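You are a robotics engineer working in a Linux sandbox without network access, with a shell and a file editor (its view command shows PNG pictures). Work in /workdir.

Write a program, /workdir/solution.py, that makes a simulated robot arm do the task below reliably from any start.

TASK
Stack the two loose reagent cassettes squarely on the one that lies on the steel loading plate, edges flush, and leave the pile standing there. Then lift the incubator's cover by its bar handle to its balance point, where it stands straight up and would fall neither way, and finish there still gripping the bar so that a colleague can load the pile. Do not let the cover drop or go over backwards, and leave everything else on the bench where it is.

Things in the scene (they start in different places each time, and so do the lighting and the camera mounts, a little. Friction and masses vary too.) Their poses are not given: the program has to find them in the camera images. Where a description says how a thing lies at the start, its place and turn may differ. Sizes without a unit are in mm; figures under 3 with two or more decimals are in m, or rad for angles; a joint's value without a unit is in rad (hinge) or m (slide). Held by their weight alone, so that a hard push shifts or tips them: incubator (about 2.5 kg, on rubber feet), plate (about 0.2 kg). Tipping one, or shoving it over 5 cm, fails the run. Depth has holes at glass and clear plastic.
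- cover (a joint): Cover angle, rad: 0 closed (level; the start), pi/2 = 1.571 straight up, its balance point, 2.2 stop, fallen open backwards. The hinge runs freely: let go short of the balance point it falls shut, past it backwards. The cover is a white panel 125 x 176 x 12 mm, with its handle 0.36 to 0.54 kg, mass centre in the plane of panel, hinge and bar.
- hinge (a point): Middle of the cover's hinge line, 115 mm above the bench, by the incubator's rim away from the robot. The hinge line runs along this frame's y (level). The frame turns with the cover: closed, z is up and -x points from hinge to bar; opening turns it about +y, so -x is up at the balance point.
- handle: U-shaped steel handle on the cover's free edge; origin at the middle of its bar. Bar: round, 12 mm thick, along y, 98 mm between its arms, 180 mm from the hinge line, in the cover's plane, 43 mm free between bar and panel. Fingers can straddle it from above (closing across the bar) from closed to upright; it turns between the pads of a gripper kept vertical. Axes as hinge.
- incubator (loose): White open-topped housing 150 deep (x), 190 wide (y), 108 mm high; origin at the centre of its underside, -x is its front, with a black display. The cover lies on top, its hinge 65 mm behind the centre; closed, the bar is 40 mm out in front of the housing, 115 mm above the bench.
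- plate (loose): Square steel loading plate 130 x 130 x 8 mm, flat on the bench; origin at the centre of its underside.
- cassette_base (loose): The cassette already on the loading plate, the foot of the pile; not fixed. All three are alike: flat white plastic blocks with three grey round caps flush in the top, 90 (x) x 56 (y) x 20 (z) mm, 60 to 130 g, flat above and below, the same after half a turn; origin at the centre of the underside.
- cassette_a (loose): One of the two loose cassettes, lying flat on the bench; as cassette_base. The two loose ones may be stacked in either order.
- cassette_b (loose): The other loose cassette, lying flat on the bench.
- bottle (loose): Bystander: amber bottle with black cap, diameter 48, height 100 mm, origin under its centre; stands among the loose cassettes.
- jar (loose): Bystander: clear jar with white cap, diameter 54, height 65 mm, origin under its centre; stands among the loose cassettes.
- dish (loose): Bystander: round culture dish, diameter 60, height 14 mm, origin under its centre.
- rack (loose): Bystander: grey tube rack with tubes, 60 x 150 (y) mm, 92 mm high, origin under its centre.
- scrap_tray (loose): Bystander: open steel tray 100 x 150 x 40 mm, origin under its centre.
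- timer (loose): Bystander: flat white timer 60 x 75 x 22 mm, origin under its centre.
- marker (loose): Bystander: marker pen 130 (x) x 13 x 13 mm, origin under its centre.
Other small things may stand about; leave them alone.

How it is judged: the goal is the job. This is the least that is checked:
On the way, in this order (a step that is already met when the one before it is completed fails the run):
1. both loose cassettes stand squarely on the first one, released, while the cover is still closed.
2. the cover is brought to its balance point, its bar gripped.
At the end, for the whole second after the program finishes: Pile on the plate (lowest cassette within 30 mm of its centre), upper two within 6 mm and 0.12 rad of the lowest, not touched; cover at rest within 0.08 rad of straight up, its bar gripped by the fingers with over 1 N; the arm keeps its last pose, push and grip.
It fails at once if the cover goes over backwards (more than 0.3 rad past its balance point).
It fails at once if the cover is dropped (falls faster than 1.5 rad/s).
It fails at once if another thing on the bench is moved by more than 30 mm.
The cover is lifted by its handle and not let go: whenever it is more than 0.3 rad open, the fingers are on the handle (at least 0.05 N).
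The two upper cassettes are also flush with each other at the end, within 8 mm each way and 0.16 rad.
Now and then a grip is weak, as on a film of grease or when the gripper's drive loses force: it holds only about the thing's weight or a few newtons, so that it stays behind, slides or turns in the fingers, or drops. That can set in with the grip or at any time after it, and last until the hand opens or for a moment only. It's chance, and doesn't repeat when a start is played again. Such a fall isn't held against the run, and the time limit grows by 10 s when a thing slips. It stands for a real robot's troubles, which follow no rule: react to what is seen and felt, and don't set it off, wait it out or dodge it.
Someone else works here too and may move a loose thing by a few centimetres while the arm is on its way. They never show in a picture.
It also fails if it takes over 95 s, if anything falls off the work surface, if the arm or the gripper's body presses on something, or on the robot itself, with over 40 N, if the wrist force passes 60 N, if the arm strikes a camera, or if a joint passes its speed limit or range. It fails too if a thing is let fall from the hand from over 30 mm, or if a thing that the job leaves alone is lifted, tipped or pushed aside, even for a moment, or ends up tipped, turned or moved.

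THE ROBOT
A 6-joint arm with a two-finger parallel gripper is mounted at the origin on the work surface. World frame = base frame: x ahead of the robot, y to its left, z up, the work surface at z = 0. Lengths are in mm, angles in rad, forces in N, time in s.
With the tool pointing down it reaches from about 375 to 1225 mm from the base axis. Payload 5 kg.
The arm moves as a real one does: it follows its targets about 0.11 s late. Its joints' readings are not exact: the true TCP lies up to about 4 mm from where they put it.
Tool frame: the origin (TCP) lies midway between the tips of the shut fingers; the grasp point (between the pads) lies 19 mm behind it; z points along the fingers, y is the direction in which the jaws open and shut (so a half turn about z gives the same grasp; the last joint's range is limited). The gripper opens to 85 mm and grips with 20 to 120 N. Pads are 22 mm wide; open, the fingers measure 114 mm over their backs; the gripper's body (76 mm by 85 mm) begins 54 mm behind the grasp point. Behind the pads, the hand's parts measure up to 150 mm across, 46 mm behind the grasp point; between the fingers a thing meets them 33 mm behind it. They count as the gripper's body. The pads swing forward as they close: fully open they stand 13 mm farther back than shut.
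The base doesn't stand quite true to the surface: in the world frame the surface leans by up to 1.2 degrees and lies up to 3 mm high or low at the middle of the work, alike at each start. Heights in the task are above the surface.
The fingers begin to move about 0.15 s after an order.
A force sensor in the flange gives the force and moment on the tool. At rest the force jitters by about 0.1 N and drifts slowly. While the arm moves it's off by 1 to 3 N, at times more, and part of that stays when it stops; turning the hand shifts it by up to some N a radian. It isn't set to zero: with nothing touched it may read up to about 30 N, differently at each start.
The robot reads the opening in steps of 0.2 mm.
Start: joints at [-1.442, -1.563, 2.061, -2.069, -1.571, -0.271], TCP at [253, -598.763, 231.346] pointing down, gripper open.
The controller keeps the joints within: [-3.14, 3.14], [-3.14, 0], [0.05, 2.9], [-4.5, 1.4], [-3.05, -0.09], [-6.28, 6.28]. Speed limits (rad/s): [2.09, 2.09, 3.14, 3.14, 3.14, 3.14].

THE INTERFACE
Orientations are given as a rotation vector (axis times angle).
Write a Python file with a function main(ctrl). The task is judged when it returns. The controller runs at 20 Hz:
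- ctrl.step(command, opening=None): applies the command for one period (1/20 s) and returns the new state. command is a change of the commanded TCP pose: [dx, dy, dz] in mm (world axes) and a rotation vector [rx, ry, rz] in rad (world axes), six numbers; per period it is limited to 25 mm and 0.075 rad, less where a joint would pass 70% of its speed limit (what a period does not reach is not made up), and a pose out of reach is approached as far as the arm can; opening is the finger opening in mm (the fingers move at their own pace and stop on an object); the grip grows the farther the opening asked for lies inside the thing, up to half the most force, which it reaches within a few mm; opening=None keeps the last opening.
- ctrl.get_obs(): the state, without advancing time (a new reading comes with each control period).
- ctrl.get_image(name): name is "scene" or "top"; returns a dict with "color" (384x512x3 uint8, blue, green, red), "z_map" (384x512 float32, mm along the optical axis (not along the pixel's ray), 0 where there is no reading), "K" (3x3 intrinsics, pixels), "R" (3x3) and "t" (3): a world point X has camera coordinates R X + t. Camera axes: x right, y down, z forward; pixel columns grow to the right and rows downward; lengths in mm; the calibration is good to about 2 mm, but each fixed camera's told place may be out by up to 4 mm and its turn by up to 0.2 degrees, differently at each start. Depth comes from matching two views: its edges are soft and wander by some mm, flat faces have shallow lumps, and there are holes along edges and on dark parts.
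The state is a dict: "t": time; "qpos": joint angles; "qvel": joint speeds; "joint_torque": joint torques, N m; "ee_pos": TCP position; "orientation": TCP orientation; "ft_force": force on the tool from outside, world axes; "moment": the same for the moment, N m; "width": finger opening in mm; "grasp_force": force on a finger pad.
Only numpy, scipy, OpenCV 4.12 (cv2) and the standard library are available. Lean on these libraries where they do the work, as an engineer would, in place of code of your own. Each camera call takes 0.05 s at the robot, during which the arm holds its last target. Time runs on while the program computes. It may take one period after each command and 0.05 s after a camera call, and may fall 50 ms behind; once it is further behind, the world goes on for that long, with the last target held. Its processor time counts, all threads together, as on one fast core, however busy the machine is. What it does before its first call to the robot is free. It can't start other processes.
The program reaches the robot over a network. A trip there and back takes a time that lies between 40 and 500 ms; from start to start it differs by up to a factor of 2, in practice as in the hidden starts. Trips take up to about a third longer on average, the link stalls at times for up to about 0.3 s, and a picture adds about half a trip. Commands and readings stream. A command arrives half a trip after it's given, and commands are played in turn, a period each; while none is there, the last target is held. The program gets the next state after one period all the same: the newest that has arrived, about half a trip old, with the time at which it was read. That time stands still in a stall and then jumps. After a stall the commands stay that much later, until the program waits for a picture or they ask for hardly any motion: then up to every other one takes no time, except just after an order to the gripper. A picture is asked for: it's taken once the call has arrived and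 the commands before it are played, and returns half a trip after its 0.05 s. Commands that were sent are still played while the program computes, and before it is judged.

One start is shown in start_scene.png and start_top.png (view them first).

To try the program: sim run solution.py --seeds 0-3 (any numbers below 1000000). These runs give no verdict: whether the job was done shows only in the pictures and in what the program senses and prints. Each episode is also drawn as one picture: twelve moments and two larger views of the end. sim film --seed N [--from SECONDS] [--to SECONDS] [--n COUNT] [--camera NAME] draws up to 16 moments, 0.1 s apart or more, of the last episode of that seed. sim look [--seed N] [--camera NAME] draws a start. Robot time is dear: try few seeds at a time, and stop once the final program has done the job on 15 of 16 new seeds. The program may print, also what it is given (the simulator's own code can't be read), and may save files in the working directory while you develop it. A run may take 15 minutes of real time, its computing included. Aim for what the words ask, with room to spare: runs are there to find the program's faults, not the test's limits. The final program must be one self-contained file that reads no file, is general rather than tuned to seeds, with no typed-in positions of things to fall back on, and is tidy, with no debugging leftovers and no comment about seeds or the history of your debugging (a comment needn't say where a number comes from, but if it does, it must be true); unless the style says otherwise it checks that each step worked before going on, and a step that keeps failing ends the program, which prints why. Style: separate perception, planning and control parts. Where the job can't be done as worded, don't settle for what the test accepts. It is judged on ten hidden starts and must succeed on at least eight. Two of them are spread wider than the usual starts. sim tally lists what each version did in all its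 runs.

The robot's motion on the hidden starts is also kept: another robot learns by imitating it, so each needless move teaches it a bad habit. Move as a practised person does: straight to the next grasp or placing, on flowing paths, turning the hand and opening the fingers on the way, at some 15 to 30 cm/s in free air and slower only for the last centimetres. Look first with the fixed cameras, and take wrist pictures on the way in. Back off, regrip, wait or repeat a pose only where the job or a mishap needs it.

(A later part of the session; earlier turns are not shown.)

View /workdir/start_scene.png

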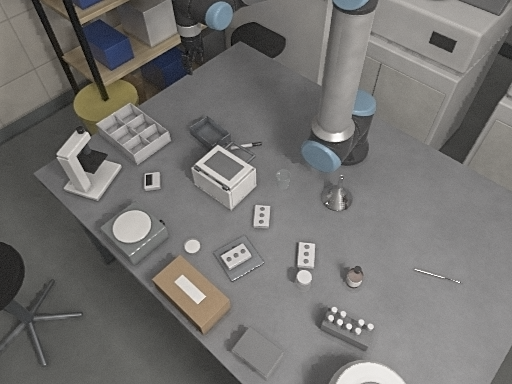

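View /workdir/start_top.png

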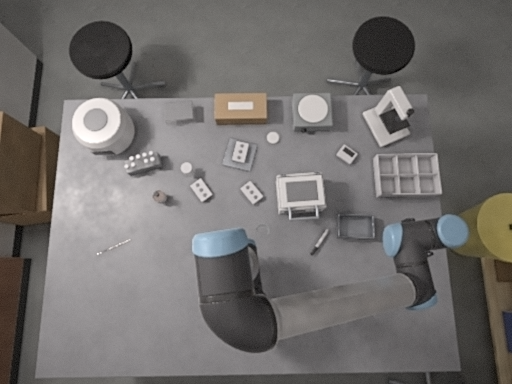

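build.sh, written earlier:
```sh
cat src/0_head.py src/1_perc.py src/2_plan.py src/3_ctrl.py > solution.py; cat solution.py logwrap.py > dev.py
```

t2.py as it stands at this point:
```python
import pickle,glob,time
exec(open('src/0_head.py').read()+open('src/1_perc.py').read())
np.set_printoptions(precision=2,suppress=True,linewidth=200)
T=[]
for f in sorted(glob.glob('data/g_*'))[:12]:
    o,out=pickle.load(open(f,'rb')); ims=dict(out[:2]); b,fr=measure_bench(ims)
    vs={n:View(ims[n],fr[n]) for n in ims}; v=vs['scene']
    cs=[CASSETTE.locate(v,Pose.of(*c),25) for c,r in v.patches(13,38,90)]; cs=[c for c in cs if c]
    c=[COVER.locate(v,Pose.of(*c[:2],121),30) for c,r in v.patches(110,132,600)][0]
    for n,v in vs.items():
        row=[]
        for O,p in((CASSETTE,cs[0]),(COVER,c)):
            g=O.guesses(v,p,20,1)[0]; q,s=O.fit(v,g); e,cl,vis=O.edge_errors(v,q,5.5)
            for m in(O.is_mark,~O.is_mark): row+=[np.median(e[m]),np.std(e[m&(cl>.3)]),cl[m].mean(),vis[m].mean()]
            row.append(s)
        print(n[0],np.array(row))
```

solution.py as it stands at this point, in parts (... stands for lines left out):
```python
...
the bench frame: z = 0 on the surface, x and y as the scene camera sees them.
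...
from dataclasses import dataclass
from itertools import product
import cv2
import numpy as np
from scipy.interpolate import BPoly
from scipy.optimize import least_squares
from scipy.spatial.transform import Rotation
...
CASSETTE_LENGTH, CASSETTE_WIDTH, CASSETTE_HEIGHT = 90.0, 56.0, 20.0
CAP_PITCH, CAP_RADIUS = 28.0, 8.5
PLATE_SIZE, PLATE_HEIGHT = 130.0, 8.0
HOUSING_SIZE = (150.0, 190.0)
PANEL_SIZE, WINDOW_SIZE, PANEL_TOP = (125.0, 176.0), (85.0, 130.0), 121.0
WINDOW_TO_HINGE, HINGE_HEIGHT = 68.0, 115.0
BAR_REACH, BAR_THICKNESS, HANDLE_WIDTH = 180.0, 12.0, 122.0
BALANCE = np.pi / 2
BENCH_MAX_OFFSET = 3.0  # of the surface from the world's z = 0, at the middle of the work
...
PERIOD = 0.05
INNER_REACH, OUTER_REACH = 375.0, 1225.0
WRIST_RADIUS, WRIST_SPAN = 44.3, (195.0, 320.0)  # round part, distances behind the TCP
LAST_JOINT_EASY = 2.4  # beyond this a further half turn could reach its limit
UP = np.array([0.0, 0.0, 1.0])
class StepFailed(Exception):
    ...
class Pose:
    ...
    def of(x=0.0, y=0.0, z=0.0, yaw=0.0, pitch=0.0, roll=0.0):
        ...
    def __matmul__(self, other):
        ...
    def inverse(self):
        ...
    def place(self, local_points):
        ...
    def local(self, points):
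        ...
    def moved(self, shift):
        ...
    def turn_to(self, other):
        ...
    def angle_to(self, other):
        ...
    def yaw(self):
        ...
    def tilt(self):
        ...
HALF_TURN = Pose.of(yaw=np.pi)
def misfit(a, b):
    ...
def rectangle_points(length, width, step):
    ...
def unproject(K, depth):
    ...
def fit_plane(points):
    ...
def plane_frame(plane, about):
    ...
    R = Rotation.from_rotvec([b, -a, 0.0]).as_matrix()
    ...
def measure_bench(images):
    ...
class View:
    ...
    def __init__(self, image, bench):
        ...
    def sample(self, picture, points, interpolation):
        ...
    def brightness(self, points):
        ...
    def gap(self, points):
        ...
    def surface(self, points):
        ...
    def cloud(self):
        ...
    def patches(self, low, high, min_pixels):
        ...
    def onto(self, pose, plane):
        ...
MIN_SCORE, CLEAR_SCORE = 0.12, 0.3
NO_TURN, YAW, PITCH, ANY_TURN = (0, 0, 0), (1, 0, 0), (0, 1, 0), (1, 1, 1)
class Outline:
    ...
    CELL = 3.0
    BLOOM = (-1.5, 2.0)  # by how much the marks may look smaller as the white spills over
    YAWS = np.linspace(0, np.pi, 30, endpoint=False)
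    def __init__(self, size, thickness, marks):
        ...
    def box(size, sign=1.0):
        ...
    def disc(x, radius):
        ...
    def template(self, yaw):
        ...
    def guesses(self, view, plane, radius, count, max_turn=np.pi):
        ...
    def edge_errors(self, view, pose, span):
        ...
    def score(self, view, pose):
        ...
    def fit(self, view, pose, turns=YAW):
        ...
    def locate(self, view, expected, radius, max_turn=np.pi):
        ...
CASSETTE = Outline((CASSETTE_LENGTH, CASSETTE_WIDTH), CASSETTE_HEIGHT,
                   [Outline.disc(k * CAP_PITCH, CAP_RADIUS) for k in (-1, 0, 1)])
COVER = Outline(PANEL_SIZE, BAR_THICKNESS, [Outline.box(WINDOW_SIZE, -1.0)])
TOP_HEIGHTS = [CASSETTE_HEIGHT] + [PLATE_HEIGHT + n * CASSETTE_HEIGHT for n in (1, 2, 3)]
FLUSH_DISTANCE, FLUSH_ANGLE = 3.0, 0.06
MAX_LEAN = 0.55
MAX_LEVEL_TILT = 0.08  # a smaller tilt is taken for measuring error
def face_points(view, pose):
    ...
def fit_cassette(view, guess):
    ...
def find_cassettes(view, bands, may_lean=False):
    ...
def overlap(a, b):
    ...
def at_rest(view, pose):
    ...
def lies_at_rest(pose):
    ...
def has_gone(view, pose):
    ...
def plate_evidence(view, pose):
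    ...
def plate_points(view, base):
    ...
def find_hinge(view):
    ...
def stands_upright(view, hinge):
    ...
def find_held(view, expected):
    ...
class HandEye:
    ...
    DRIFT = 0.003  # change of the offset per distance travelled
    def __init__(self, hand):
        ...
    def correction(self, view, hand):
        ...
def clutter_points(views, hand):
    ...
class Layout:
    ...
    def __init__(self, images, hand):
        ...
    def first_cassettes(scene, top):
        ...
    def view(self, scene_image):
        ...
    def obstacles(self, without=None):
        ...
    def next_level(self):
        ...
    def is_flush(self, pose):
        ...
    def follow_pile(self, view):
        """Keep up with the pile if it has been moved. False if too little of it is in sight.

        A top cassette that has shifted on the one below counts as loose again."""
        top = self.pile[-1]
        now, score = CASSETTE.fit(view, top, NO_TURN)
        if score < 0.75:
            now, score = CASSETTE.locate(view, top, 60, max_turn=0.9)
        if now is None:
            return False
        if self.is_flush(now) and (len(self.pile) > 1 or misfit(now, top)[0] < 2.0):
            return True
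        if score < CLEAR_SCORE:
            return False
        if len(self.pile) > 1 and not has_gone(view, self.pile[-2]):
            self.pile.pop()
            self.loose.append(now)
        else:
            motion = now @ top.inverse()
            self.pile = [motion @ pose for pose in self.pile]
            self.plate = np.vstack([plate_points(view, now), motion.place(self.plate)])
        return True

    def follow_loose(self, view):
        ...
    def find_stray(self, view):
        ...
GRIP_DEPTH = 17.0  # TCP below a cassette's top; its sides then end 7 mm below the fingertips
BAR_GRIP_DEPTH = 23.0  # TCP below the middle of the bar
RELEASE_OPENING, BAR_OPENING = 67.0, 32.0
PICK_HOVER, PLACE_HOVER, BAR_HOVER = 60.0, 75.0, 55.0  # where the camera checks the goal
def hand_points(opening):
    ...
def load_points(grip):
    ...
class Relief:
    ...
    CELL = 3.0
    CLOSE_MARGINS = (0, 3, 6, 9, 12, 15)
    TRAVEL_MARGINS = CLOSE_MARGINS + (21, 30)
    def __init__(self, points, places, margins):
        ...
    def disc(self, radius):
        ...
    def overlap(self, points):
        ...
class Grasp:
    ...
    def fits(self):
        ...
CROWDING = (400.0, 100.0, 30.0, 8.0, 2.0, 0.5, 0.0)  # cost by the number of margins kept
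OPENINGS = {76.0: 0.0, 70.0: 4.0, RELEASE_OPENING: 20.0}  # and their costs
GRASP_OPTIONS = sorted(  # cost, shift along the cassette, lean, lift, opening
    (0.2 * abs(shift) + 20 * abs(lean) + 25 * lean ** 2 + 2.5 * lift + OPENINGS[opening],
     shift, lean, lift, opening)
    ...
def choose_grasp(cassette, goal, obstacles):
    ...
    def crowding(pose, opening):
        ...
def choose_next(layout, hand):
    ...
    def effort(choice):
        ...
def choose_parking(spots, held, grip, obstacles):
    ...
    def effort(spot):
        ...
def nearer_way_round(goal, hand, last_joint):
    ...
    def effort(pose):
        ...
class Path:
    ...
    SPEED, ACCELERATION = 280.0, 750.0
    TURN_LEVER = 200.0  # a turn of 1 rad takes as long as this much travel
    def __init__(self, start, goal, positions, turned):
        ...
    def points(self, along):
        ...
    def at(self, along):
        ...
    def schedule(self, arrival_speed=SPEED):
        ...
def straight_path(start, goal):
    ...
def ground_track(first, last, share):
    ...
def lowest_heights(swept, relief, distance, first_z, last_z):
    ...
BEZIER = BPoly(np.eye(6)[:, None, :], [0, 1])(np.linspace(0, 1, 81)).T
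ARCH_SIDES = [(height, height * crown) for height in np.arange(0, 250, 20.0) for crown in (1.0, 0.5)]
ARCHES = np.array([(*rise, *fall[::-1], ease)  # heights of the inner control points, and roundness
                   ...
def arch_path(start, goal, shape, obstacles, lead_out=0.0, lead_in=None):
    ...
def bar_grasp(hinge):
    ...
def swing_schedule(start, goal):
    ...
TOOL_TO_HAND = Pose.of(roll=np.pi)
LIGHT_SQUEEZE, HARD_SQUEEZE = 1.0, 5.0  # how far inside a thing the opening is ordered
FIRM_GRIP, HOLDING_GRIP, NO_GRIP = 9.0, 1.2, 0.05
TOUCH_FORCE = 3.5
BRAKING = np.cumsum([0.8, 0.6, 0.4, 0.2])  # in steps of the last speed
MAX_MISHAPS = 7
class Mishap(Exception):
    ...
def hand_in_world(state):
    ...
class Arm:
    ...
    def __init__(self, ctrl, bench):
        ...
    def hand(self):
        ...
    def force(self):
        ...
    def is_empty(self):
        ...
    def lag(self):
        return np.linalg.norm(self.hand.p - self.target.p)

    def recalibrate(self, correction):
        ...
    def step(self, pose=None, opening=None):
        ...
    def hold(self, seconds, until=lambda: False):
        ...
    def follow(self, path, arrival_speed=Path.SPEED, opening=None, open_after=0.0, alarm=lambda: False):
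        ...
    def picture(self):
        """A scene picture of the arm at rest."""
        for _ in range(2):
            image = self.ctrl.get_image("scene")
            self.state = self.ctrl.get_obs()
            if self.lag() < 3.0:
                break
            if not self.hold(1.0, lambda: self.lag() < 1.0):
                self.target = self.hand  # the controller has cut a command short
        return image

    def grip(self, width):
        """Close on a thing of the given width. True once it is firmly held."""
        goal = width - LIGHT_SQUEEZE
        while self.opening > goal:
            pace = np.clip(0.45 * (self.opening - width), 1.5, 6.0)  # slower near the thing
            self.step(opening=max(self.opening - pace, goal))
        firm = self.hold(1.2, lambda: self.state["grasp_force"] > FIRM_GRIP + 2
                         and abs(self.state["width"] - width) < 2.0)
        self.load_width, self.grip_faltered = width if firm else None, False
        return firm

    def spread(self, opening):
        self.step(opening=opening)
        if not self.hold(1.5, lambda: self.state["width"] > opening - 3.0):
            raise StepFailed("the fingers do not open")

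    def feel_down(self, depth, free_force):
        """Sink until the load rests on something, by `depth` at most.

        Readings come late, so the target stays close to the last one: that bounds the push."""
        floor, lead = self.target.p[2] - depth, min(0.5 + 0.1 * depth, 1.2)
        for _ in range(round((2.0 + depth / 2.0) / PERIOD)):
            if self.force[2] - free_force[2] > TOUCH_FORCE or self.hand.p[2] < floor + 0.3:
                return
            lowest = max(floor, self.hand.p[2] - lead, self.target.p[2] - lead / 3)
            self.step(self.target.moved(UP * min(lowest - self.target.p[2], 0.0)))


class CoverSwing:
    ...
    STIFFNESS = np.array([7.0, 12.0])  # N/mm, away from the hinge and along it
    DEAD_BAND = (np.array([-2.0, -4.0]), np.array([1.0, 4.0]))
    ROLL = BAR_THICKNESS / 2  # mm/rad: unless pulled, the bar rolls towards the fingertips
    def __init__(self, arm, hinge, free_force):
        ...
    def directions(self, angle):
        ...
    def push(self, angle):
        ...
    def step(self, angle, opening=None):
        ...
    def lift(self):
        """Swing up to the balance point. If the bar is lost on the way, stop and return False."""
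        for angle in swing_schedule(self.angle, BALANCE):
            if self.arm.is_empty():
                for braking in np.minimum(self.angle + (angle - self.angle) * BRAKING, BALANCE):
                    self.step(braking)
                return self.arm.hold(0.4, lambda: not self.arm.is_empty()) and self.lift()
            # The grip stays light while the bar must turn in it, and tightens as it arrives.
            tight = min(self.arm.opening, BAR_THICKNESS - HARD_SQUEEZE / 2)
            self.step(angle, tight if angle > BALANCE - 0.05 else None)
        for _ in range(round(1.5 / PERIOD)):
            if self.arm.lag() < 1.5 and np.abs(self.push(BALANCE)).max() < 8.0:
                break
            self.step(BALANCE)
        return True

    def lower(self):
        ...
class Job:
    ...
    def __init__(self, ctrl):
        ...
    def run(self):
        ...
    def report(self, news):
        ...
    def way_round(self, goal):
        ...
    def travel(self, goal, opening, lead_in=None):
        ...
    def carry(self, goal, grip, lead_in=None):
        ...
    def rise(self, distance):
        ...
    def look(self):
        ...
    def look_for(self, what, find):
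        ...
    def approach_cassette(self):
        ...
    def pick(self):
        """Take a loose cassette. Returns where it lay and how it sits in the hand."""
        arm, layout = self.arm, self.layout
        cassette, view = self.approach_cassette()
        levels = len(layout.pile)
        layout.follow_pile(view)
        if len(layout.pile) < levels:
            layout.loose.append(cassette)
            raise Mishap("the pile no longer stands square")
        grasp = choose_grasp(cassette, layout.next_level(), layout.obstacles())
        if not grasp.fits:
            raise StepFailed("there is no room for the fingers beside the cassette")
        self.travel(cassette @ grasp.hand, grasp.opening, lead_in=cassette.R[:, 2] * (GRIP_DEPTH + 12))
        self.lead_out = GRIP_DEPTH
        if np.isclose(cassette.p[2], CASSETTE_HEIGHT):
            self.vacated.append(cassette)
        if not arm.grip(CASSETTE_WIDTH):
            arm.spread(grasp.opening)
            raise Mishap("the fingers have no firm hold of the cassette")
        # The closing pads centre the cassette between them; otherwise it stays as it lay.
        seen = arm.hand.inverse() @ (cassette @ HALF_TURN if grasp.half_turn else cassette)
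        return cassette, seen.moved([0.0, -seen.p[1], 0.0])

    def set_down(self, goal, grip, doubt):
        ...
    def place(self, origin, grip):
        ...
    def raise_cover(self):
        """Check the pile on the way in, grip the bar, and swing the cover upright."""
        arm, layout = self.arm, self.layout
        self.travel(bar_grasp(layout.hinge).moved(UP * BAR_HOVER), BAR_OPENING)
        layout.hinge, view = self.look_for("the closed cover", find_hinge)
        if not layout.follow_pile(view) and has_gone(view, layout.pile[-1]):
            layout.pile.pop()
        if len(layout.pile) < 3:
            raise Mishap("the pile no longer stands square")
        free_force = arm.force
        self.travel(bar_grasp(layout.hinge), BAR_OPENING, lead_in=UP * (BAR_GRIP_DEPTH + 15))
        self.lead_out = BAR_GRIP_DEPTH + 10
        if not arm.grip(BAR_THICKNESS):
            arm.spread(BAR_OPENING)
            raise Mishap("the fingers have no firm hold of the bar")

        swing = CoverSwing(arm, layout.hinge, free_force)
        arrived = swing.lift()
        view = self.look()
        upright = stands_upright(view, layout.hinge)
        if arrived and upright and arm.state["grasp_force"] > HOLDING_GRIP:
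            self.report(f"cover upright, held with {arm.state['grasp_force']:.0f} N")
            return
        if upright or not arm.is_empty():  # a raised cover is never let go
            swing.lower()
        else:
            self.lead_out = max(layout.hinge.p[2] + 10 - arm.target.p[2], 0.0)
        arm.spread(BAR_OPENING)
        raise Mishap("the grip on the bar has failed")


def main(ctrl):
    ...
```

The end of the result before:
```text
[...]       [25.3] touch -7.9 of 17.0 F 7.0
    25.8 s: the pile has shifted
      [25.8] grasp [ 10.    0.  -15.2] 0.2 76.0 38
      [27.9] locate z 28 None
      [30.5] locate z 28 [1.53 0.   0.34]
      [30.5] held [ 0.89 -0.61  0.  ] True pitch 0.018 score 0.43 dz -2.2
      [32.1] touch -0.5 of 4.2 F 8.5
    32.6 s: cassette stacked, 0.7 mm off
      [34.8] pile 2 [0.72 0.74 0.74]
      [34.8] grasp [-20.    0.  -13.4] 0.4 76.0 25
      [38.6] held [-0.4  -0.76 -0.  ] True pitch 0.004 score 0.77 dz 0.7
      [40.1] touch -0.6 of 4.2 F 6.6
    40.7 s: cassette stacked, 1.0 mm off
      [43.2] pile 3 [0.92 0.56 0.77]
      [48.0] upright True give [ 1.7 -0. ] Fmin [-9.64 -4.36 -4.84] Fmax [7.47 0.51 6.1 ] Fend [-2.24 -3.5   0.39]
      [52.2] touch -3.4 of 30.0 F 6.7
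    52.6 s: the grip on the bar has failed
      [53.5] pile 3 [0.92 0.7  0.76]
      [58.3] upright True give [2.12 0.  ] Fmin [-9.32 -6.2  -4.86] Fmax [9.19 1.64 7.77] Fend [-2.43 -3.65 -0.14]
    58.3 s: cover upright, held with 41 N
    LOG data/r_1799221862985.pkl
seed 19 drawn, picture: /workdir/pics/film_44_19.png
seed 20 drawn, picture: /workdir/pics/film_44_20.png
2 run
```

```bash
cd /workdir; python3 - <<'E'
s=open('src/3_ctrl.py').read()
a=s.index("    def grip(self"); b=s.index("    def spread(")
s=s[:a]+'''    def grip(self, width):
        """Close on a thing of the given width, a second time if the grip is weak.

        True once it is firmly held; otherwise the fingers are open again."""
        def firm():
            return self.state["grasp_force"] > FIRM_GRIP + 2 and abs(self.state["width"] - width) < 2.0

        wide, goal = self.opening, width - LIGHT_SQUEEZE
        for _ in range(2):
            while self.opening > goal:
                pace = np.clip(0.45 * (self.opening - width), 1.5, 6.0)  # slower near the thing
                self.step(opening=max(self.opening - pace, goal))
            self.hold(1.5, lambda: firm() or self.state["width"] < width + 0.3)
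            if self.hold(0.4, firm):
                self.load_width, self.grip_faltered = width, False
                return True
            missed = self.is_empty()
            self.spread(wide)
            if missed:
                break
        return False

'''+s[b:]
s=s.replace("            arm.spread(grasp.opening)\n","").replace('''        if not arm.grip(BAR_THICKNESS):
            arm.spread(BAR_OPENING)
''','''        if not arm.grip(BAR_THICKNESS):
''')
s=s.replace("        return np.linalg.norm(self.hand.p - self.target.p)\n",'''        """How far the hand is from its target, a turn counted at a lever of 100 mm."""
        hand = self.hand
        return np.linalg.norm(hand.p - self.target.p) + 100 * hand.angle_to(self.target)
''')
s=s.replace("if self.lag() < 3.0:","if self.lag() < 3.5:").replace("self.lag() < 1.0):","self.lag() < 2.0):").replace("self.arm.lag() < 1.5","self.arm.lag() < 2.0")
open('src/3_ctrl.py','w').write(s)
s=open('src/1_perc.py').read()
s=s.replace('''        if now is None:
            return False
''','''        if now is None:
            return not has_gone(view, top) and len(face_points(view, top)) > 30
''')
open('src/1_perc.py','w').write(s)
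E
sh build.sh; python3 - <<'E'
import pickle,glob
from solution import *
r=[]
for f in sorted(glob.glob('data/r_*'))[-8:]:
    L=pickle.load(open(f,'rb')); T=hand_in_world(L[0][3] if L[0][0]=='img' else L[0][1]); p,R=T.p.copy(),T.R
    for e in L:
        if e[0]=='step': p+=e[1][:3]; R=Rotation.from_rotvec(e[1][3:]).as_matrix()@R
        if e[0]=='img': h=hand_in_world(e[3]); r.append((np.linalg.norm(h.p-p),100*h.angle_to(Pose(p,R))))
print(np.percentile(r,[50,90,99,100],axis=0))
E
sed -n 1,620p solution.py
```

```text
[[0.14326922 0.03384905]
 [0.32691453 0.08854124]
 [0.69031365 0.44662594]
 [0.7922566  0.51566332]]
"""Stack two reagent cassettes on a third, then hold the incubator's cover upright.

Perception finds things by their outlines in the fixed cameras, planning chooses
grasps and paths that clear the rest of the bench, and control plays them and checks
each step. Lengths are in mm, angles in rad, forces in N. Everything is expressed in
the bench frame: z = 0 on the surface, x and y as the scene camera sees them.
"""
from dataclasses import dataclass
from itertools import product

import cv2
import numpy as np
from scipy.interpolate import BPoly
from scipy.optimize import least_squares
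from scipy.spatial.transform import Rotation

cv2.setNumThreads(1)

# The things
CASSETTE_LENGTH, CASSETTE_WIDTH, CASSETTE_HEIGHT = 90.0, 56.0, 20.0
CAP_PITCH, CAP_RADIUS = 28.0, 8.5
PLATE_SIZE, PLATE_HEIGHT = 130.0, 8.0
HOUSING_SIZE = (150.0, 190.0)
PANEL_SIZE, WINDOW_SIZE, PANEL_TOP = (125.0, 176.0), (85.0, 130.0), 121.0
WINDOW_TO_HINGE, HINGE_HEIGHT = 68.0, 115.0
BAR_REACH, BAR_THICKNESS, HANDLE_WIDTH = 180.0, 12.0, 122.0
BALANCE = np.pi / 2
BENCH_MAX_OFFSET = 3.0  # of the surface from the world's z = 0, at the middle of the work

# The robot
PERIOD = 0.05
INNER_REACH, OUTER_REACH = 375.0, 1225.0
WRIST_RADIUS, WRIST_SPAN = 44.3, (195.0, 320.0)  # round part, distances behind the TCP
LAST_JOINT_EASY = 2.4  # beyond this a further half turn could reach its limit

UP = np.array([0.0, 0.0, 1.0])


class StepFailed(Exception):
    """A step cannot be done; the message says why."""


@dataclass(frozen=True, eq=False)
class Pose:
    """A frame: origin p and axes R (columns)."""
    p: np.ndarray
    R: np.ndarray

    @staticmethod
    def of(x=0.0, y=0.0, z=0.0, yaw=0.0, pitch=0.0, roll=0.0):
        turn = Rotation.from_euler("ZYX", [yaw, pitch, roll])
        return Pose(np.array([x, y, z], float), turn.as_matrix())

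    def __matmul__(self, other):
        return Pose(self.place(other.p), self.R @ other.R)

    def inverse(self):
        return Pose(-self.p @ self.R, self.R.T)

    def place(self, local_points):
        return local_points @ self.R.T + self.p

    def local(self, points):
        return (points - self.p) @ self.R

    def moved(self, shift):
        return Pose(self.p + shift, self.R)

    def turn_to(self, other):
        return Rotation.from_matrix(other.R @ self.R.T).as_rotvec()

    def angle_to(self, other):
        return np.linalg.norm(self.turn_to(other))

    @property
    def yaw(self):
        return np.arctan2(self.R[1, 0], self.R[0, 0])

    @property
    def tilt(self):
        return np.arccos(min(abs(self.R[2, 2]), 1.0))


HALF_TURN = Pose.of(yaw=np.pi)


def misfit(a, b):
    """Level distance and angle between two things that look alike after half a turn."""
    angle = (a.yaw - b.yaw + np.pi / 2) % np.pi - np.pi / 2
    return np.linalg.norm((a.p - b.p)[:2]), abs(angle)


def rectangle_points(length, width, step):
    """Points that fill a rectangle about the origin of the plane z = 0."""
    xs, ys = (np.linspace(-s / 2, s / 2, int(s / step) + 2) for s in (length, width))
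    return np.stack(np.meshgrid(xs, ys, [0.0]), -1).reshape(-1, 3)


# ======================================================================================
# Perception
# ======================================================================================

def unproject(K, depth):
    """Camera coordinates of every pixel."""
    rows, cols = np.indices(depth.shape, dtype=np.float32, sparse=True)
    (fx, _, cx), (_, fy, cy) = K[:2].tolist()
    return np.dstack([(cols - cx) / fx * depth, (rows - cy) / fy * depth, depth])


def fit_plane(points):
    """(a, b, c) of z = a x + b y + c, disregarding outliers."""
    design = np.c_[points[:, :2], np.ones(len(points))]
    keep = np.ones(len(points), bool)
    for _ in range(6):
        plane = np.linalg.lstsq(design[keep], points[keep, 2], rcond=None)[0]
        error = np.abs(points[:, 2] - design @ plane)
        keep = error <= 3.3 * np.median(error[keep])
    return plane


def plane_frame(plane, about):
    """The frame that lies in a plane and keeps the x and y of the point `about`."""
    a, b, c = plane
    R = Rotation.from_rotvec([b, -a, 0.0]).as_matrix()
    anchor = np.array([about[0], about[1], 0.0])
    return Pose(anchor + UP * (a * about[0] + b * about[1] + c) - R @ anchor, R)


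def measure_bench(images):
    """The bench frame in the world frame: the best estimate, and as each camera has it."""
    planes, middles = {}, []
    for name, image in images.items():
        depth = image["z_map"]
        points = unproject(image["K"], depth)[::3, ::3][depth[::3, ::3] > 0]
        points = (points - image["t"]) @ image["R"]
        radius = np.hypot(points[:, 0], points[:, 1])
        ahead = (radius > INNER_REACH) & (points[:, 0] > np.abs(points[:, 1]) / 2)
        points = points[ahead & (np.abs(points[:, 2]) < 30)]
        planes[name] = fit_plane(points)
        middles.append(points.mean(0))
    middle = np.mean(middles, 0)
    plane = np.mean(list(planes.values()), 0)
    height = plane @ [middle[0], middle[1], 1.0]
    plane[2] += np.clip(height, -BENCH_MAX_OFFSET, BENCH_MAX_OFFSET) - height
    return plane_frame(plane, middle), {n: plane_frame(p, middle) for n, p in planes.items()}


class View:
    """One picture, addressed by points of the bench frame."""

    def __init__(self, image, bench):
        self.K = image["K"]
        self.camera = (Pose(image["t"], image["R"]) @ bench).inverse()
        self.grey = cv2.cvtColor(image["color"].astype(np.float32), cv2.COLOR_BGR2GRAY)
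        self.depth = cv2.medianBlur(image["z_map"], 3)

    def sample(self, picture, points, interpolation):
        """Values of a picture at an (n, m, 3) array of points."""
        pixels = (self.camera.local(points) @ self.K.T).astype(np.float32)
        return cv2.remap(picture, pixels[..., :2] / pixels[..., 2:], None, interpolation)

    def brightness(self, points):
        return self.sample(self.grey, points, cv2.INTER_CUBIC)

    def gap(self, points):
        """How far behind the points the seen surface lies; NaN where there is no depth."""
        depth = self.sample(self.depth, points, cv2.INTER_NEAREST)
        return np.where(depth > 0, depth - self.camera.local(points)[..., 2], np.nan)

    def surface(self, points):
        """The seen surface on the lines of sight through the points."""
        stretch = self.gap(points[None])[0] / self.camera.local(points)[:, 2]
        found = points + (points - self.camera.p) * stretch[:, None]
        return found[np.isfinite(stretch)]

    def cloud(self):
        return self.camera.place(unproject(self.K, self.depth))

    def patches(self, low, high, min_pixels):
        """The points of each patch within reach that lies between two heights."""
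        cloud = self.cloud()
        radius = np.hypot(cloud[..., 0], cloud[..., 1])
        mask = (cloud[..., 2] > low) & (cloud[..., 2] < high) & (self.depth > 0)
        mask &= (radius > INNER_REACH - 50) & (radius < OUTER_REACH)
        mask = cv2.morphologyEx(mask.astype(np.uint8), cv2.MORPH_OPEN, np.ones((6, 6)))
        _, labels, stats, _ = cv2.connectedComponentsWithStats(mask)
        for label in np.flatnonzero(stats[1:, cv2.CC_STAT_AREA] >= min_pixels) + 1:
            yield cloud[labels == label].astype(float)

    def onto(self, pose, plane):
        """The pose in another plane that looks like the given one."""
        ends = pose.place(np.array([[0.0, 0.0, 0.0], [10.0, 0.0, 0.0]]))
        ends, eye = plane.local(ends), plane.local(self.camera.p)
        origin, ahead = ends - (ends - eye) * ends[:, 2:] / (ends - eye)[:, 2:]
        return plane @ Pose.of(*origin, yaw=np.arctan2(*(ahead - origin)[1::-1]))


MIN_SCORE, CLEAR_SCORE = 0.12, 0.3
NO_TURN, YAW, PITCH, ANY_TURN = (0, 0, 0), (1, 0, 0), (0, 1, 0), (1, 1, 1)


class Outline:
    """The edges of a flat white face with grey marks on it, as points with normals
    that lead from white to dark."""
    CELL = 3.0
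    BLOOM = (-1.5, 2.0)  # by how much the marks may look smaller as the white spills over
    YAWS = np.linspace(0, np.pi, 30, endpoint=False)

    def __init__(self, size, thickness, marks):
        self.thickness = thickness
        border = self.box(size)
        self.points, self.normals = (np.vstack(parts) for parts in zip(border, *marks))
        self.is_mark = np.arange(len(self.points)) >= len(border[0])
        self.weights = np.where(self.is_mark, 1.0, 0.5)
        self.weights /= self.weights.sum()
        self.face = rectangle_points(size[0] - 16, size[1] - 16, 4.0)
        self.reach = int(np.hypot(*size) / 2 / self.CELL) + 1
        self.templates = [self.template(yaw) for yaw in self.YAWS]

    @staticmethod
    def box(size, sign=1.0):
        points, normals = [], []
        for axis, side in product((0, 1), (-1.0, 1.0)):
            normal, along = side * np.eye(3)[axis], np.eye(3)[1 - axis]
            half = size[1 - axis] / 2 - 4
            for s in np.linspace(-half, half, int(half / 1.75) + 1):
                points.append(normal * size[axis] / 2 + along * s)
                normals.append(normal * sign)
        return np.array(points), np.array(normals)

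    @staticmethod
    def disc(x, radius):
        angles = np.linspace(0, 2 * np.pi, 16, endpoint=False)
        outward = np.c_[np.cos(angles), np.sin(angles), np.zeros_like(angles)]
        return outward * radius + [x, 0.0, 0.0], -outward

    def template(self, yaw):
        turn = Pose.of(yaw=yaw)
        cells = np.rint(turn.place(self.points) / self.CELL).astype(int) + self.reach
        template = np.zeros((2 * self.reach + 1, 2 * self.reach + 1, 2), np.float32)
        darkening = turn.place(self.normals)[:, :2] * self.weights[:, None]
        np.add.at(template, (cells[:, 1], cells[:, 0]), darkening)
        return template

    def guesses(self, view, plane, radius, count, max_turn=np.pi):
        """The likeliest poses in a plane, near its origin, by matching edge directions."""
        cells = int(radius / self.CELL) + self.reach
        axis = np.arange(-cells, cells + 1) * self.CELL
        grid = plane.place(np.stack(np.meshgrid(axis, axis, [0.0]), -1)[:, :, 0])
        in_plane = (np.abs(view.gap(grid)) < 13).astype(np.uint8)
        in_plane = cv2.morphologyEx(in_plane, cv2.MORPH_OPEN, np.ones((4, 4)))
        in_plane = cv2.dilate(in_plane, np.ones((7, 7)))
        darkness = -np.log(view.brightness(grid).clip(10))
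        edges = np.dstack([cv2.Sobel(darkness, -1, 1, 0), cv2.Sobel(darkness, -1, 0, 1)])
        edges *= (in_plane / np.hypot(np.linalg.norm(edges, axis=2), 0.6))[..., None]
        turns = np.flatnonzero(np.minimum(self.YAWS, np.pi - self.YAWS) <= max_turn)
        scores = np.array([cv2.matchTemplate(edges, self.templates[k], cv2.TM_CCORR)
                           for k in turns])
        best, poses = scores.max(0), []
        for _ in range(count):
            row, col = np.unravel_index(best.argmax(), best.shape)
            if best[row, col] < 0.1:
                break
            yaw = self.YAWS[turns[scores[:, row, col].argmax()]]
            yaw -= np.pi * (yaw > np.pi / 2)
            poses.append(plane @ Pose.of(axis[col + self.reach], axis[row + self.reach], yaw=yaw))
            cv2.circle(best, (int(col), int(row)), 5, 0.0, -1)
        return poses

    def edge_errors(self, view, pose, span):
        """For each point: where along its normal the edge is, how clear, whether in sight."""
        steps = np.arange(-span, span + 0.1, 0.5)
        lines = pose.place(self.points[:, None] + self.normals[:, None] * steps[:, None])
        light = view.brightness(lines)
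        fall = (light[:, :-6] - light[:, 6:]) / light.max(1, keepdims=True).clip(10)
        # In shadow or against glare, the border may lead from dark to light instead.
        fall[~self.is_mark & (-fall.min(1) > 2 * fall.max(1))] *= -1
        peak = np.maximum(fall - 0.6 * fall.max(1, keepdims=True), 0) + 1e-9
        errors = peak @ steps[3:-3] / peak.sum(1)
        inside = (fall.argmax(1) > 0) & (fall.argmax(1) < fall.shape[1] - 1)
        clarity = np.clip((fall.max(1) - 0.02) / 0.08, 0, 1) * inside
        return errors, clarity, ~(view.gap(lines[:, ::4]) < -16).any(1)

    def score(self, view, pose):
        """How well the picture bears a pose out: up to 1, and 0 for no match."""
        errors, clarity, visible = self.edge_errors(view, pose, 5.5)
        found = visible & (clarity > 0.3) & self.is_mark
        if not found.any():
            return 0.0
        errors -= np.median(errors[found]).clip(*self.BLOOM) * self.is_mark
        marks = np.sum(found & (np.abs(errors) < 1.7))
        seen_through = np.mean(view.gap(pose.place(self.face)[None]) > 14)
        if marks < max(0.2 * self.is_mark.sum(), 0.6 * np.sum(visible & self.is_mark)) or seen_through > 0.12:
            return 0.0
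        return max(self.weights @ (visible * (1.3 * clarity / (1 + (errors / 1.5) ** 2) - 0.3)), 0.0)

    def fit(self, view, pose, turns=YAW):
        """Slide and turn a pose onto the edges. Returns it and its score."""
        (x, y, _), (nx, ny, _) = self.points.T, self.normals.T
        eye = pose.local(view.camera.p)
        parallax = -self.normals @ eye / eye[2]  # how far an edge seems to shift as it rises
        side = -parallax * self.thickness
        trust = np.where(~self.is_mark & (side > 0.8) & (side < 5.0), 0.3, 1.0)  # a thin side blurs into the top
        jacobian = np.c_[nx, ny, self.is_mark, np.c_[x * ny - y * nx, -x * parallax, y * parallax] * turns]
        damping = np.diag([1e-3, 1e-3, 2e-2, 1.0, 2.0, 2.0])
        bloom = 0.0
        for span, scale in ((6.5, 4.0), (6.5, 2.5), (5.5, 1.5), (5.5, 1.2), (5.5, 1.2)):
            errors, clarity, visible = self.edge_errors(view, pose, span)
            errors -= bloom * self.is_mark
            weighted = jacobian.T * (self.weights * trust * clarity * visible / (1 + (errors / scale) ** 2))
            dx, dy, more, *angles = np.linalg.solve(weighted @ jacobian + damping, weighted @ errors)
            pose, bloom = pose @ Pose.of(dx, dy, 0.0, *angles), np.clip(bloom + more, *self.BLOOM)
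        return pose, self.score(view, pose)

    def locate(self, view, expected, radius, max_turn=np.pi):
        """The best match in the plane of the expected pose, near it, and its score.

        A partly hidden face shows its turn poorly, so the expected turn stands unless
        another fits clearly better."""
        fits = [self.fit(view, guess) for guess in [expected, *self.guesses(view, expected, radius, 3, max_turn)]]
        pose, _ = max(fits, key=lambda fit: fit[1])
        fits += [self.fit(view, pose @ Pose.of(yaw=turn)) for turn in (-0.06, 0.06)]
        pose, score = max(fits, key=lambda fit: fit[1])
        unturned, unturned_score = self.fit(view, Pose(pose.p, expected.R), NO_TURN)
        if unturned_score > max(score - 0.08, MIN_SCORE):
            return unturned, unturned_score
        return (pose, score) if score > MIN_SCORE else (None, 0.0)


CASSETTE = Outline((CASSETTE_LENGTH, CASSETTE_WIDTH), CASSETTE_HEIGHT,
                   [Outline.disc(k * CAP_PITCH, CAP_RADIUS) for k in (-1, 0, 1)])
COVER = Outline(PANEL_SIZE, BAR_THICKNESS, [Outline.box(WINDOW_SIZE, -1.0)])

TOP_HEIGHTS = [CASSETTE_HEIGHT] + [PLATE_HEIGHT + n * CASSETTE_HEIGHT for n in (1, 2, 3)]
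FLUSH_DISTANCE, FLUSH_ANGLE = 3.0, 0.06
MAX_LEAN = 0.55
MAX_LEVEL_TILT = 0.08  # a smaller tilt is taken for measuring error


def face_points(view, pose):
    """Depth points, in a cassette's frame, on the part of its top that is in sight."""
    points = pose.local(view.surface(pose.place(CASSETTE.face)))
    return points[np.abs(points[:, 2]) < 14]


def fit_cassette(view, guess):
    """Pose and score of a cassette that lies level or leans: turn from edges, height from depth."""
    points = face_points(view, guess)
    if len(points) < 40:
        return guess, 0.0
    guess = view.onto(guess, guess @ Pose.of(z=np.median(points[:, 2])))
    level, level_score = CASSETTE.fit(view, view.onto(guess, Pose.of(z=guess.p[2])))
    leaning, score = CASSETTE.fit(view, guess, ANY_TURN)
    raised = leaning.p[2] > CASSETTE_HEIGHT + 15 * leaning.tilt  # it cannot lean into the bench
    if not (raised and MAX_LEVEL_TILT < leaning.tilt < MAX_LEAN and score > level_score + 0.04):
        return level, level_score
    points = face_points(view, leaning)
    if len(points) < 40 or np.median(np.abs(points[:, 2])) > 4.0:
        return level, level_score
    return view.onto(leaning, leaning @ Pose.of(z=np.median(points[:, 2]))), score


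def find_cassettes(view, bands, may_lean=False):
    """Poses of the cassettes whose tops lie in some bands of height, the clearest first."""
    fits = []
    for patch in (patch for band in bands for patch in view.patches(*band, min_pixels=60)):
        middle, spread = np.median(patch, 0), np.ptp(patch[:, :2], axis=0).max() / 2
        if spread > 130:
            continue
        slope = plane_frame(fit_plane(patch), middle) @ Pose.of(*middle[:2])
        planes = [Pose.of(*middle)] + ([slope] if may_lean and 0.12 < slope.tilt < MAX_LEAN else [])
        for plane in planes:
            guesses = CASSETTE.guesses(view, plane, max(spread - 15, 30), 3 if spread > 60 or may_lean else 1)
            fits += [fit_cassette(view, guess) for guess in guesses]
    poses = []
    for pose, score in sorted(fits, key=lambda fit: -fit[1]):
        if score > CLEAR_SCORE and not any(overlap(pose, other) for other in poses):
            poses.append(pose)
    return poses


def overlap(a, b):
    """Whether two cassette poses claim the same room."""
    return misfit(a, b)[0] < CASSETTE_WIDTH - 10 and abs(a.p[2] - b.p[2]) < CASSETTE_HEIGHT / 2


def at_rest(view, pose):
    """A level cassette put at the exact height of what it evidently lies on."""
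    height = min(TOP_HEIGHTS, key=lambda z: abs(z - pose.p[2]))
    if pose.tilt > 1e-3 or abs(height - pose.p[2]) > 6:
        return pose
    return view.onto(pose, Pose.of(z=height))


def lies_at_rest(pose):
    """Whether a cassette's height is known exactly, from what it lies on."""
    return pose.tilt < 1e-3 and np.isclose(pose.p[2], TOP_HEIGHTS).any()


def has_gone(view, pose):
    """Whether the camera sees through part of the place where a flat top face was."""
    return np.mean(view.gap(pose.place(CASSETTE.face)[None]) > 14) > 0.06


def plate_evidence(view, pose):
    """Mean height of a cassette and its near surroundings, which the plate raises."""
    area = rectangle_points(CASSETTE_LENGTH + 30, CASSETTE_WIDTH + 50, 4.0)
    heights = view.surface(Pose.of(*pose.p[:2], 10.0, pose.yaw).place(area))[:, 2]
    return heights[heights < 38].mean()


def plate_points(view, base):
    """Where the plate shows around the pile."""
    around = rectangle_points(220.0, 220.0, 4.0)
    side = int(np.sqrt(len(around)))
    grid = Pose.of(*base.p[:2], PLATE_HEIGHT).place(around).reshape(side, side, 3)
    heights = np.nan_to_num(PLATE_HEIGHT - view.gap(grid) * abs(view.camera.R[2, 2]))
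    raised = cv2.blur(heights.clip(-6, 12), (5, 5)) > PLATE_HEIGHT * 0.6
    return grid[raised & (np.linalg.norm(around, axis=1) < PLATE_SIZE * 0.85).reshape(side, side)]


def find_hinge(view):
    """The closed cover's hinge frame, with x leading from the bar to the hinge; or None."""
    for patch in view.patches(PANEL_TOP - 11, PANEL_TOP + 11, 600):
        panel, _ = COVER.locate(view, Pose.of(*np.median(patch, 0)[:2], PANEL_TOP), 30)
        if panel is not None:
            panel, _ = COVER.fit(view, panel)
            if panel.R[:2, 0] @ panel.p[:2] < 0:
                panel = panel @ HALF_TURN
            return panel @ Pose.of(WINDOW_TO_HINGE, z=HINGE_HEIGHT - PANEL_TOP)
    return None


def stands_upright(view, hinge):
    """A rough check that the cover has left the housing and that nothing shows it leaning."""
    if not has_gone(view, hinge @ Pose.of(-WINDOW_TO_HINGE, z=PANEL_TOP - HINGE_HEIGHT)):
        return False
    x, y, z = hinge.local(view.cloud()[view.depth > 0]).T
    reach = np.hypot(x, z)
    panel = (np.abs(y) < PANEL_SIZE[1] / 2) & (z > 30) & (reach > 60) & (reach < 125)
    return panel.sum() < 100 or abs(np.median(np.arctan2(z, -x)[panel]) - BALANCE) < 0.25


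def find_held(view, expected):
    """Pose of the cassette in the hand, and whether it sits as it was gripped.

    Between the pads it can only slide, or turn about its short axis."""
    level, level_score = CASSETTE.locate(view, expected, 25, max_turn=0.0)
    starts = [level] if level_score > 0.25 else [
        guess for pitch in (0.0, 0.25, -0.25, 0.5, -0.5)
        for guess in CASSETTE.guesses(view, expected @ Pose.of(pitch=pitch), 25, 1, max_turn=0.0)]
    turned, score = max((CASSETTE.fit(view, start, PITCH) for start in starts),
                        key=lambda fit: fit[1], default=(None, 0.0))
    is_turned = score > max(level_score + 0.08, MIN_SCORE)
    pose = turned if is_turned else level
    points = [] if pose is None else face_points(view, pose)
    if len(points) < 20:
        return None, False
    slide = np.median(points[:, 2])
    if is_turned or abs(slide) > 6.5:
        return view.onto(pose, pose @ Pose.of(z=slide)), False
    return pose, True


class HandEye:
    """Kalman filter for the level offset between the arm's readings and the scene camera."""
    DRIFT = 0.003  # change of the offset per distance travelled

    def __init__(self, hand):
        self.covariance, self.last_place = np.eye(2) * 3.5 ** 2, hand.p

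    def correction(self, view, hand):
        """What to add to the believed place of the hand, going by its round wrist."""
        self.covariance += np.eye(2) * (self.DRIFT * np.linalg.norm(hand.p - self.last_place)) ** 2
        self.last_place = hand.p
        facing = hand.local(view.camera.p)[:2]
        angle, height = np.meshgrid(np.arctan2(*facing[::-1]) + np.linspace(-0.9, 0.9, 21),
                                    np.linspace(*WRIST_SPAN, 20))
        skin = np.dstack([np.cos(angle) * WRIST_RADIUS, np.sin(angle) * WRIST_RADIUS, height])
        points = hand.local(view.surface(hand.place(skin.reshape(-1, 3))))[:, :2]
        points = points[np.abs(np.linalg.norm(points, axis=1) - WRIST_RADIUS) < 15]
        if len(points) < 150:
            return np.zeros(3)
        axis = least_squares(lambda c: np.linalg.norm(points - c, axis=1) - WRIST_RADIUS,
                             [0.0, 0.0], loss="cauchy", f_scale=2.0).x
        sight = (view.camera.p - hand.p)[:2] / np.linalg.norm((view.camera.p - hand.p)[:2])
        noise = 1.0 ** 2 * np.outer(sight, sight) + 2.0 ** 2 * (np.eye(2) - np.outer(sight, sight))
        gain = self.covariance @ np.linalg.inv(self.covariance + noise)
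        self.covariance -= gain @ self.covariance
        return np.append(gain @ hand.R[:2, :2] @ axis, 0.0)


def clutter_points(views, hand):
    """Points of all that stands on the bench, glass included, without the robot."""
    found = []
    for view, other in (views, views[::-1]):
        cloud, valid = view.cloud(), view.depth > 0
        radius, z = np.hypot(cloud[..., 0], cloud[..., 1]), cloud[..., 2]
        at_hand = (np.linalg.norm(cloud[..., :2] - hand.p[:2], axis=2) < 95) & (z > hand.p[2] - 15)
        robot = valid & ((z > 330) | at_hand | ((radius < INNER_REACH - 80) & (z > 110)))
        free_of_robot = cv2.dilate(robot.astype(np.uint8), np.ones((9, 9))) == 0
        solid = (valid & free_of_robot & (z > 13)).astype(np.uint8)
        solid = cloud[cv2.morphologyEx(solid, cv2.MORPH_OPEN, np.ones((3, 3))) > 0]
        # Glass gives no depth: it may be anywhere along a hole's lines of sight.
        holes = cv2.morphologyEx((~valid).astype(np.uint8), cv2.MORPH_OPEN, np.ones((5, 5))) > 0
        sights = unproject(view.K, np.ones_like(view.depth))[holes & free_of_robot] @ view.camera.R.T
        glass = [view.camera.p + sights * (height - view.camera.p[2]) / sights[:, 2:]
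                 for height in np.arange(10.0, 95.0, 8.0)]
        points = np.vstack([solid, *glass])
        points = points[np.hypot(points[:, 0], points[:, 1]) < OUTER_REACH]
        found += [part[~(other.gap(part[None])[0] > 15)]
                  for part in np.array_split(points, len(points) // 30000 + 1)]
    return np.vstack(found)


class Layout:
    """Where everything is. Cassette poses are the centres of their top faces."""

    def __init__(self, images, hand):
        scene_image, top_image = images["scene"], images["top"]
        self.bench, frames = measure_bench(images)
        self.scene_frame = frames["scene"]
        scene, top = View(scene_image, frames["scene"]), View(top_image, frames["top"])
        self.hinge, hinge_from_top = find_hinge(scene), find_hinge(top)
        if self.hinge is None:
            self.hinge = hinge_from_top
        if self.hinge is None:
            raise StepFailed("the incubator's cover is not to be seen")
        # The cameras disagree by some millimetres, and the truth is likeliest midway.
        disagreement = np.zeros(3) if hinge_from_top is None else self.hinge.p - hinge_from_top.p
        self.scene_error = disagreement / 2
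        top = View(top_image, frames["top"] @ Pose.of(*-disagreement))
        self.pile, self.loose = self.first_cassettes(scene, top)
        self.plate = plate_points(scene, self.pile[0])
        clutter = clutter_points((scene, top), self.bench.inverse() @ hand)
        on_plate = np.linalg.norm(clutter - self.pile[0].p, axis=1) < PLATE_SIZE * 0.8
        clutter = clutter[~on_plate | (clutter[:, 2] > PLATE_HEIGHT + 12)]
        for pose in self.pile + self.loose:
            x, y, z = pose.local(clutter).T
            clutter = clutter[(np.abs(x) > CASSETTE_LENGTH / 2 + 10)
                              | (np.abs(y) > CASSETTE_WIDTH / 2 + 10) | (z > 14)]
        x, y, _ = self.hinge.local(clutter).T
        self.clutter = clutter[(x > 25) | (x < -BAR_REACH - 20) | (np.abs(y) > HOUSING_SIZE[1] / 2 + 15)]

    @staticmethod
    def first_cassettes(scene, top):
        seen = []
        for view in (scene, top):
            if len(seen) < 3:
                seen += [(view, pose) for pose in find_cassettes(view, [(12, 38)])
                         if all(misfit(pose, known)[0] > 40 for _, known in seen)]
        if len(seen) < 3:
            raise StepFailed(f"only {len(seen)} of the three cassettes are to be seen")
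        seen = sorted(seen[:3], key=lambda entry: -plate_evidence(*entry))
        heights = (TOP_HEIGHTS[1], TOP_HEIGHTS[0], TOP_HEIGHTS[0])
        poses = [CASSETTE.fit(view, view.onto(pose, Pose.of(z=z)))[0]
                 for (view, pose), z in zip(seen, heights)]
        return poses[:1], poses[1:]

    def view(self, scene_image):
        return View(scene_image, self.scene_frame)

    def obstacles(self, without=None):
        """Points on the tops of all things, but for one cassette."""
        housing = rectangle_points(*HOUSING_SIZE, 5.0) + [10 - HOUSING_SIZE[0] / 2, 0, 8]
        handle = rectangle_points(50.0, HANDLE_WIDTH, 5.0) + [19 - BAR_REACH, 0, 6]
        face = rectangle_points(CASSETTE_LENGTH, CASSETTE_WIDTH, 3.0)
        return np.vstack([self.clutter, self.plate, self.hinge.place(np.vstack([housing, handle]))]
                         + [pose.place(face) for pose in self.pile + self.loose if pose is not without])

    def next_level(self):
        """Where the next cassette belongs: square with the foot of the pile."""
        return self.pile[0].moved(UP * CASSETTE_HEIGHT * len(self.pile))

    def is_flush(self, pose):
        """Whether a cassette seen on top of the pile is square with its foot."""
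        distance, angle = misfit(pose, self.pile[0])
        return distance < FLUSH_DISTANCE and angle < FLUSH_ANGLE

    def follow_pile(self, view):
        """Keep up with the pile if it has been moved. False if too little of it is in sight.

        A top cassette that has shifted on the one below counts as loose again."""
        top = self.pile[-1]
        now, score = CASSETTE.fit(view, top, NO_TURN)
        if score < 0.75:
            now, score = CASSETTE.locate(view, top, 60, max_turn=0.9)
        if now is None:
            return not has_gone(view, top) and len(face_points(view, top)) > 30
        if self.is_flush(now) and (len(self.pile) > 1 or misfit(now, top)[0] < 2.0):
            return True
        if score < CLEAR_SCORE:
            return False
        if len(self.pile) > 1 and not has_gone(view, self.pile[-2]):
            self.pile.pop()
            self.loose.append(now)
        else:
            motion = now @ top.inverse()
            self.pile = [motion @ pose for pose in self.pile]
            self.plate = np.vstack([plate_points(view, now), motion.place(self.plate)])
        return True

    def follow_loose(self, view):
        """Keep up with loose cassettes that have been moved."""
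        for index, pose in enumerate(self.loose):
            if has_gone(view, pose):
                self.loose[index] = CASSETTE.locate(view, pose, 45, max_turn=0.9)[0] or pose

    def find_stray(self, view):
        """A cassette that is none of the known ones, or None."""
        for pose in find_cassettes(view, ((12, 38), (22, 48), (38, 58), (56, 80)), may_lean=True):
            if not any(overlap(pose, known) for known in self.pile + self.loose):
                return at_rest(view, pose)
        return None


# ======================================================================================
# Planning
# ======================================================================================
# Hand poses have their origin at the TCP, y along the jaws and z up towards the wrist.
```

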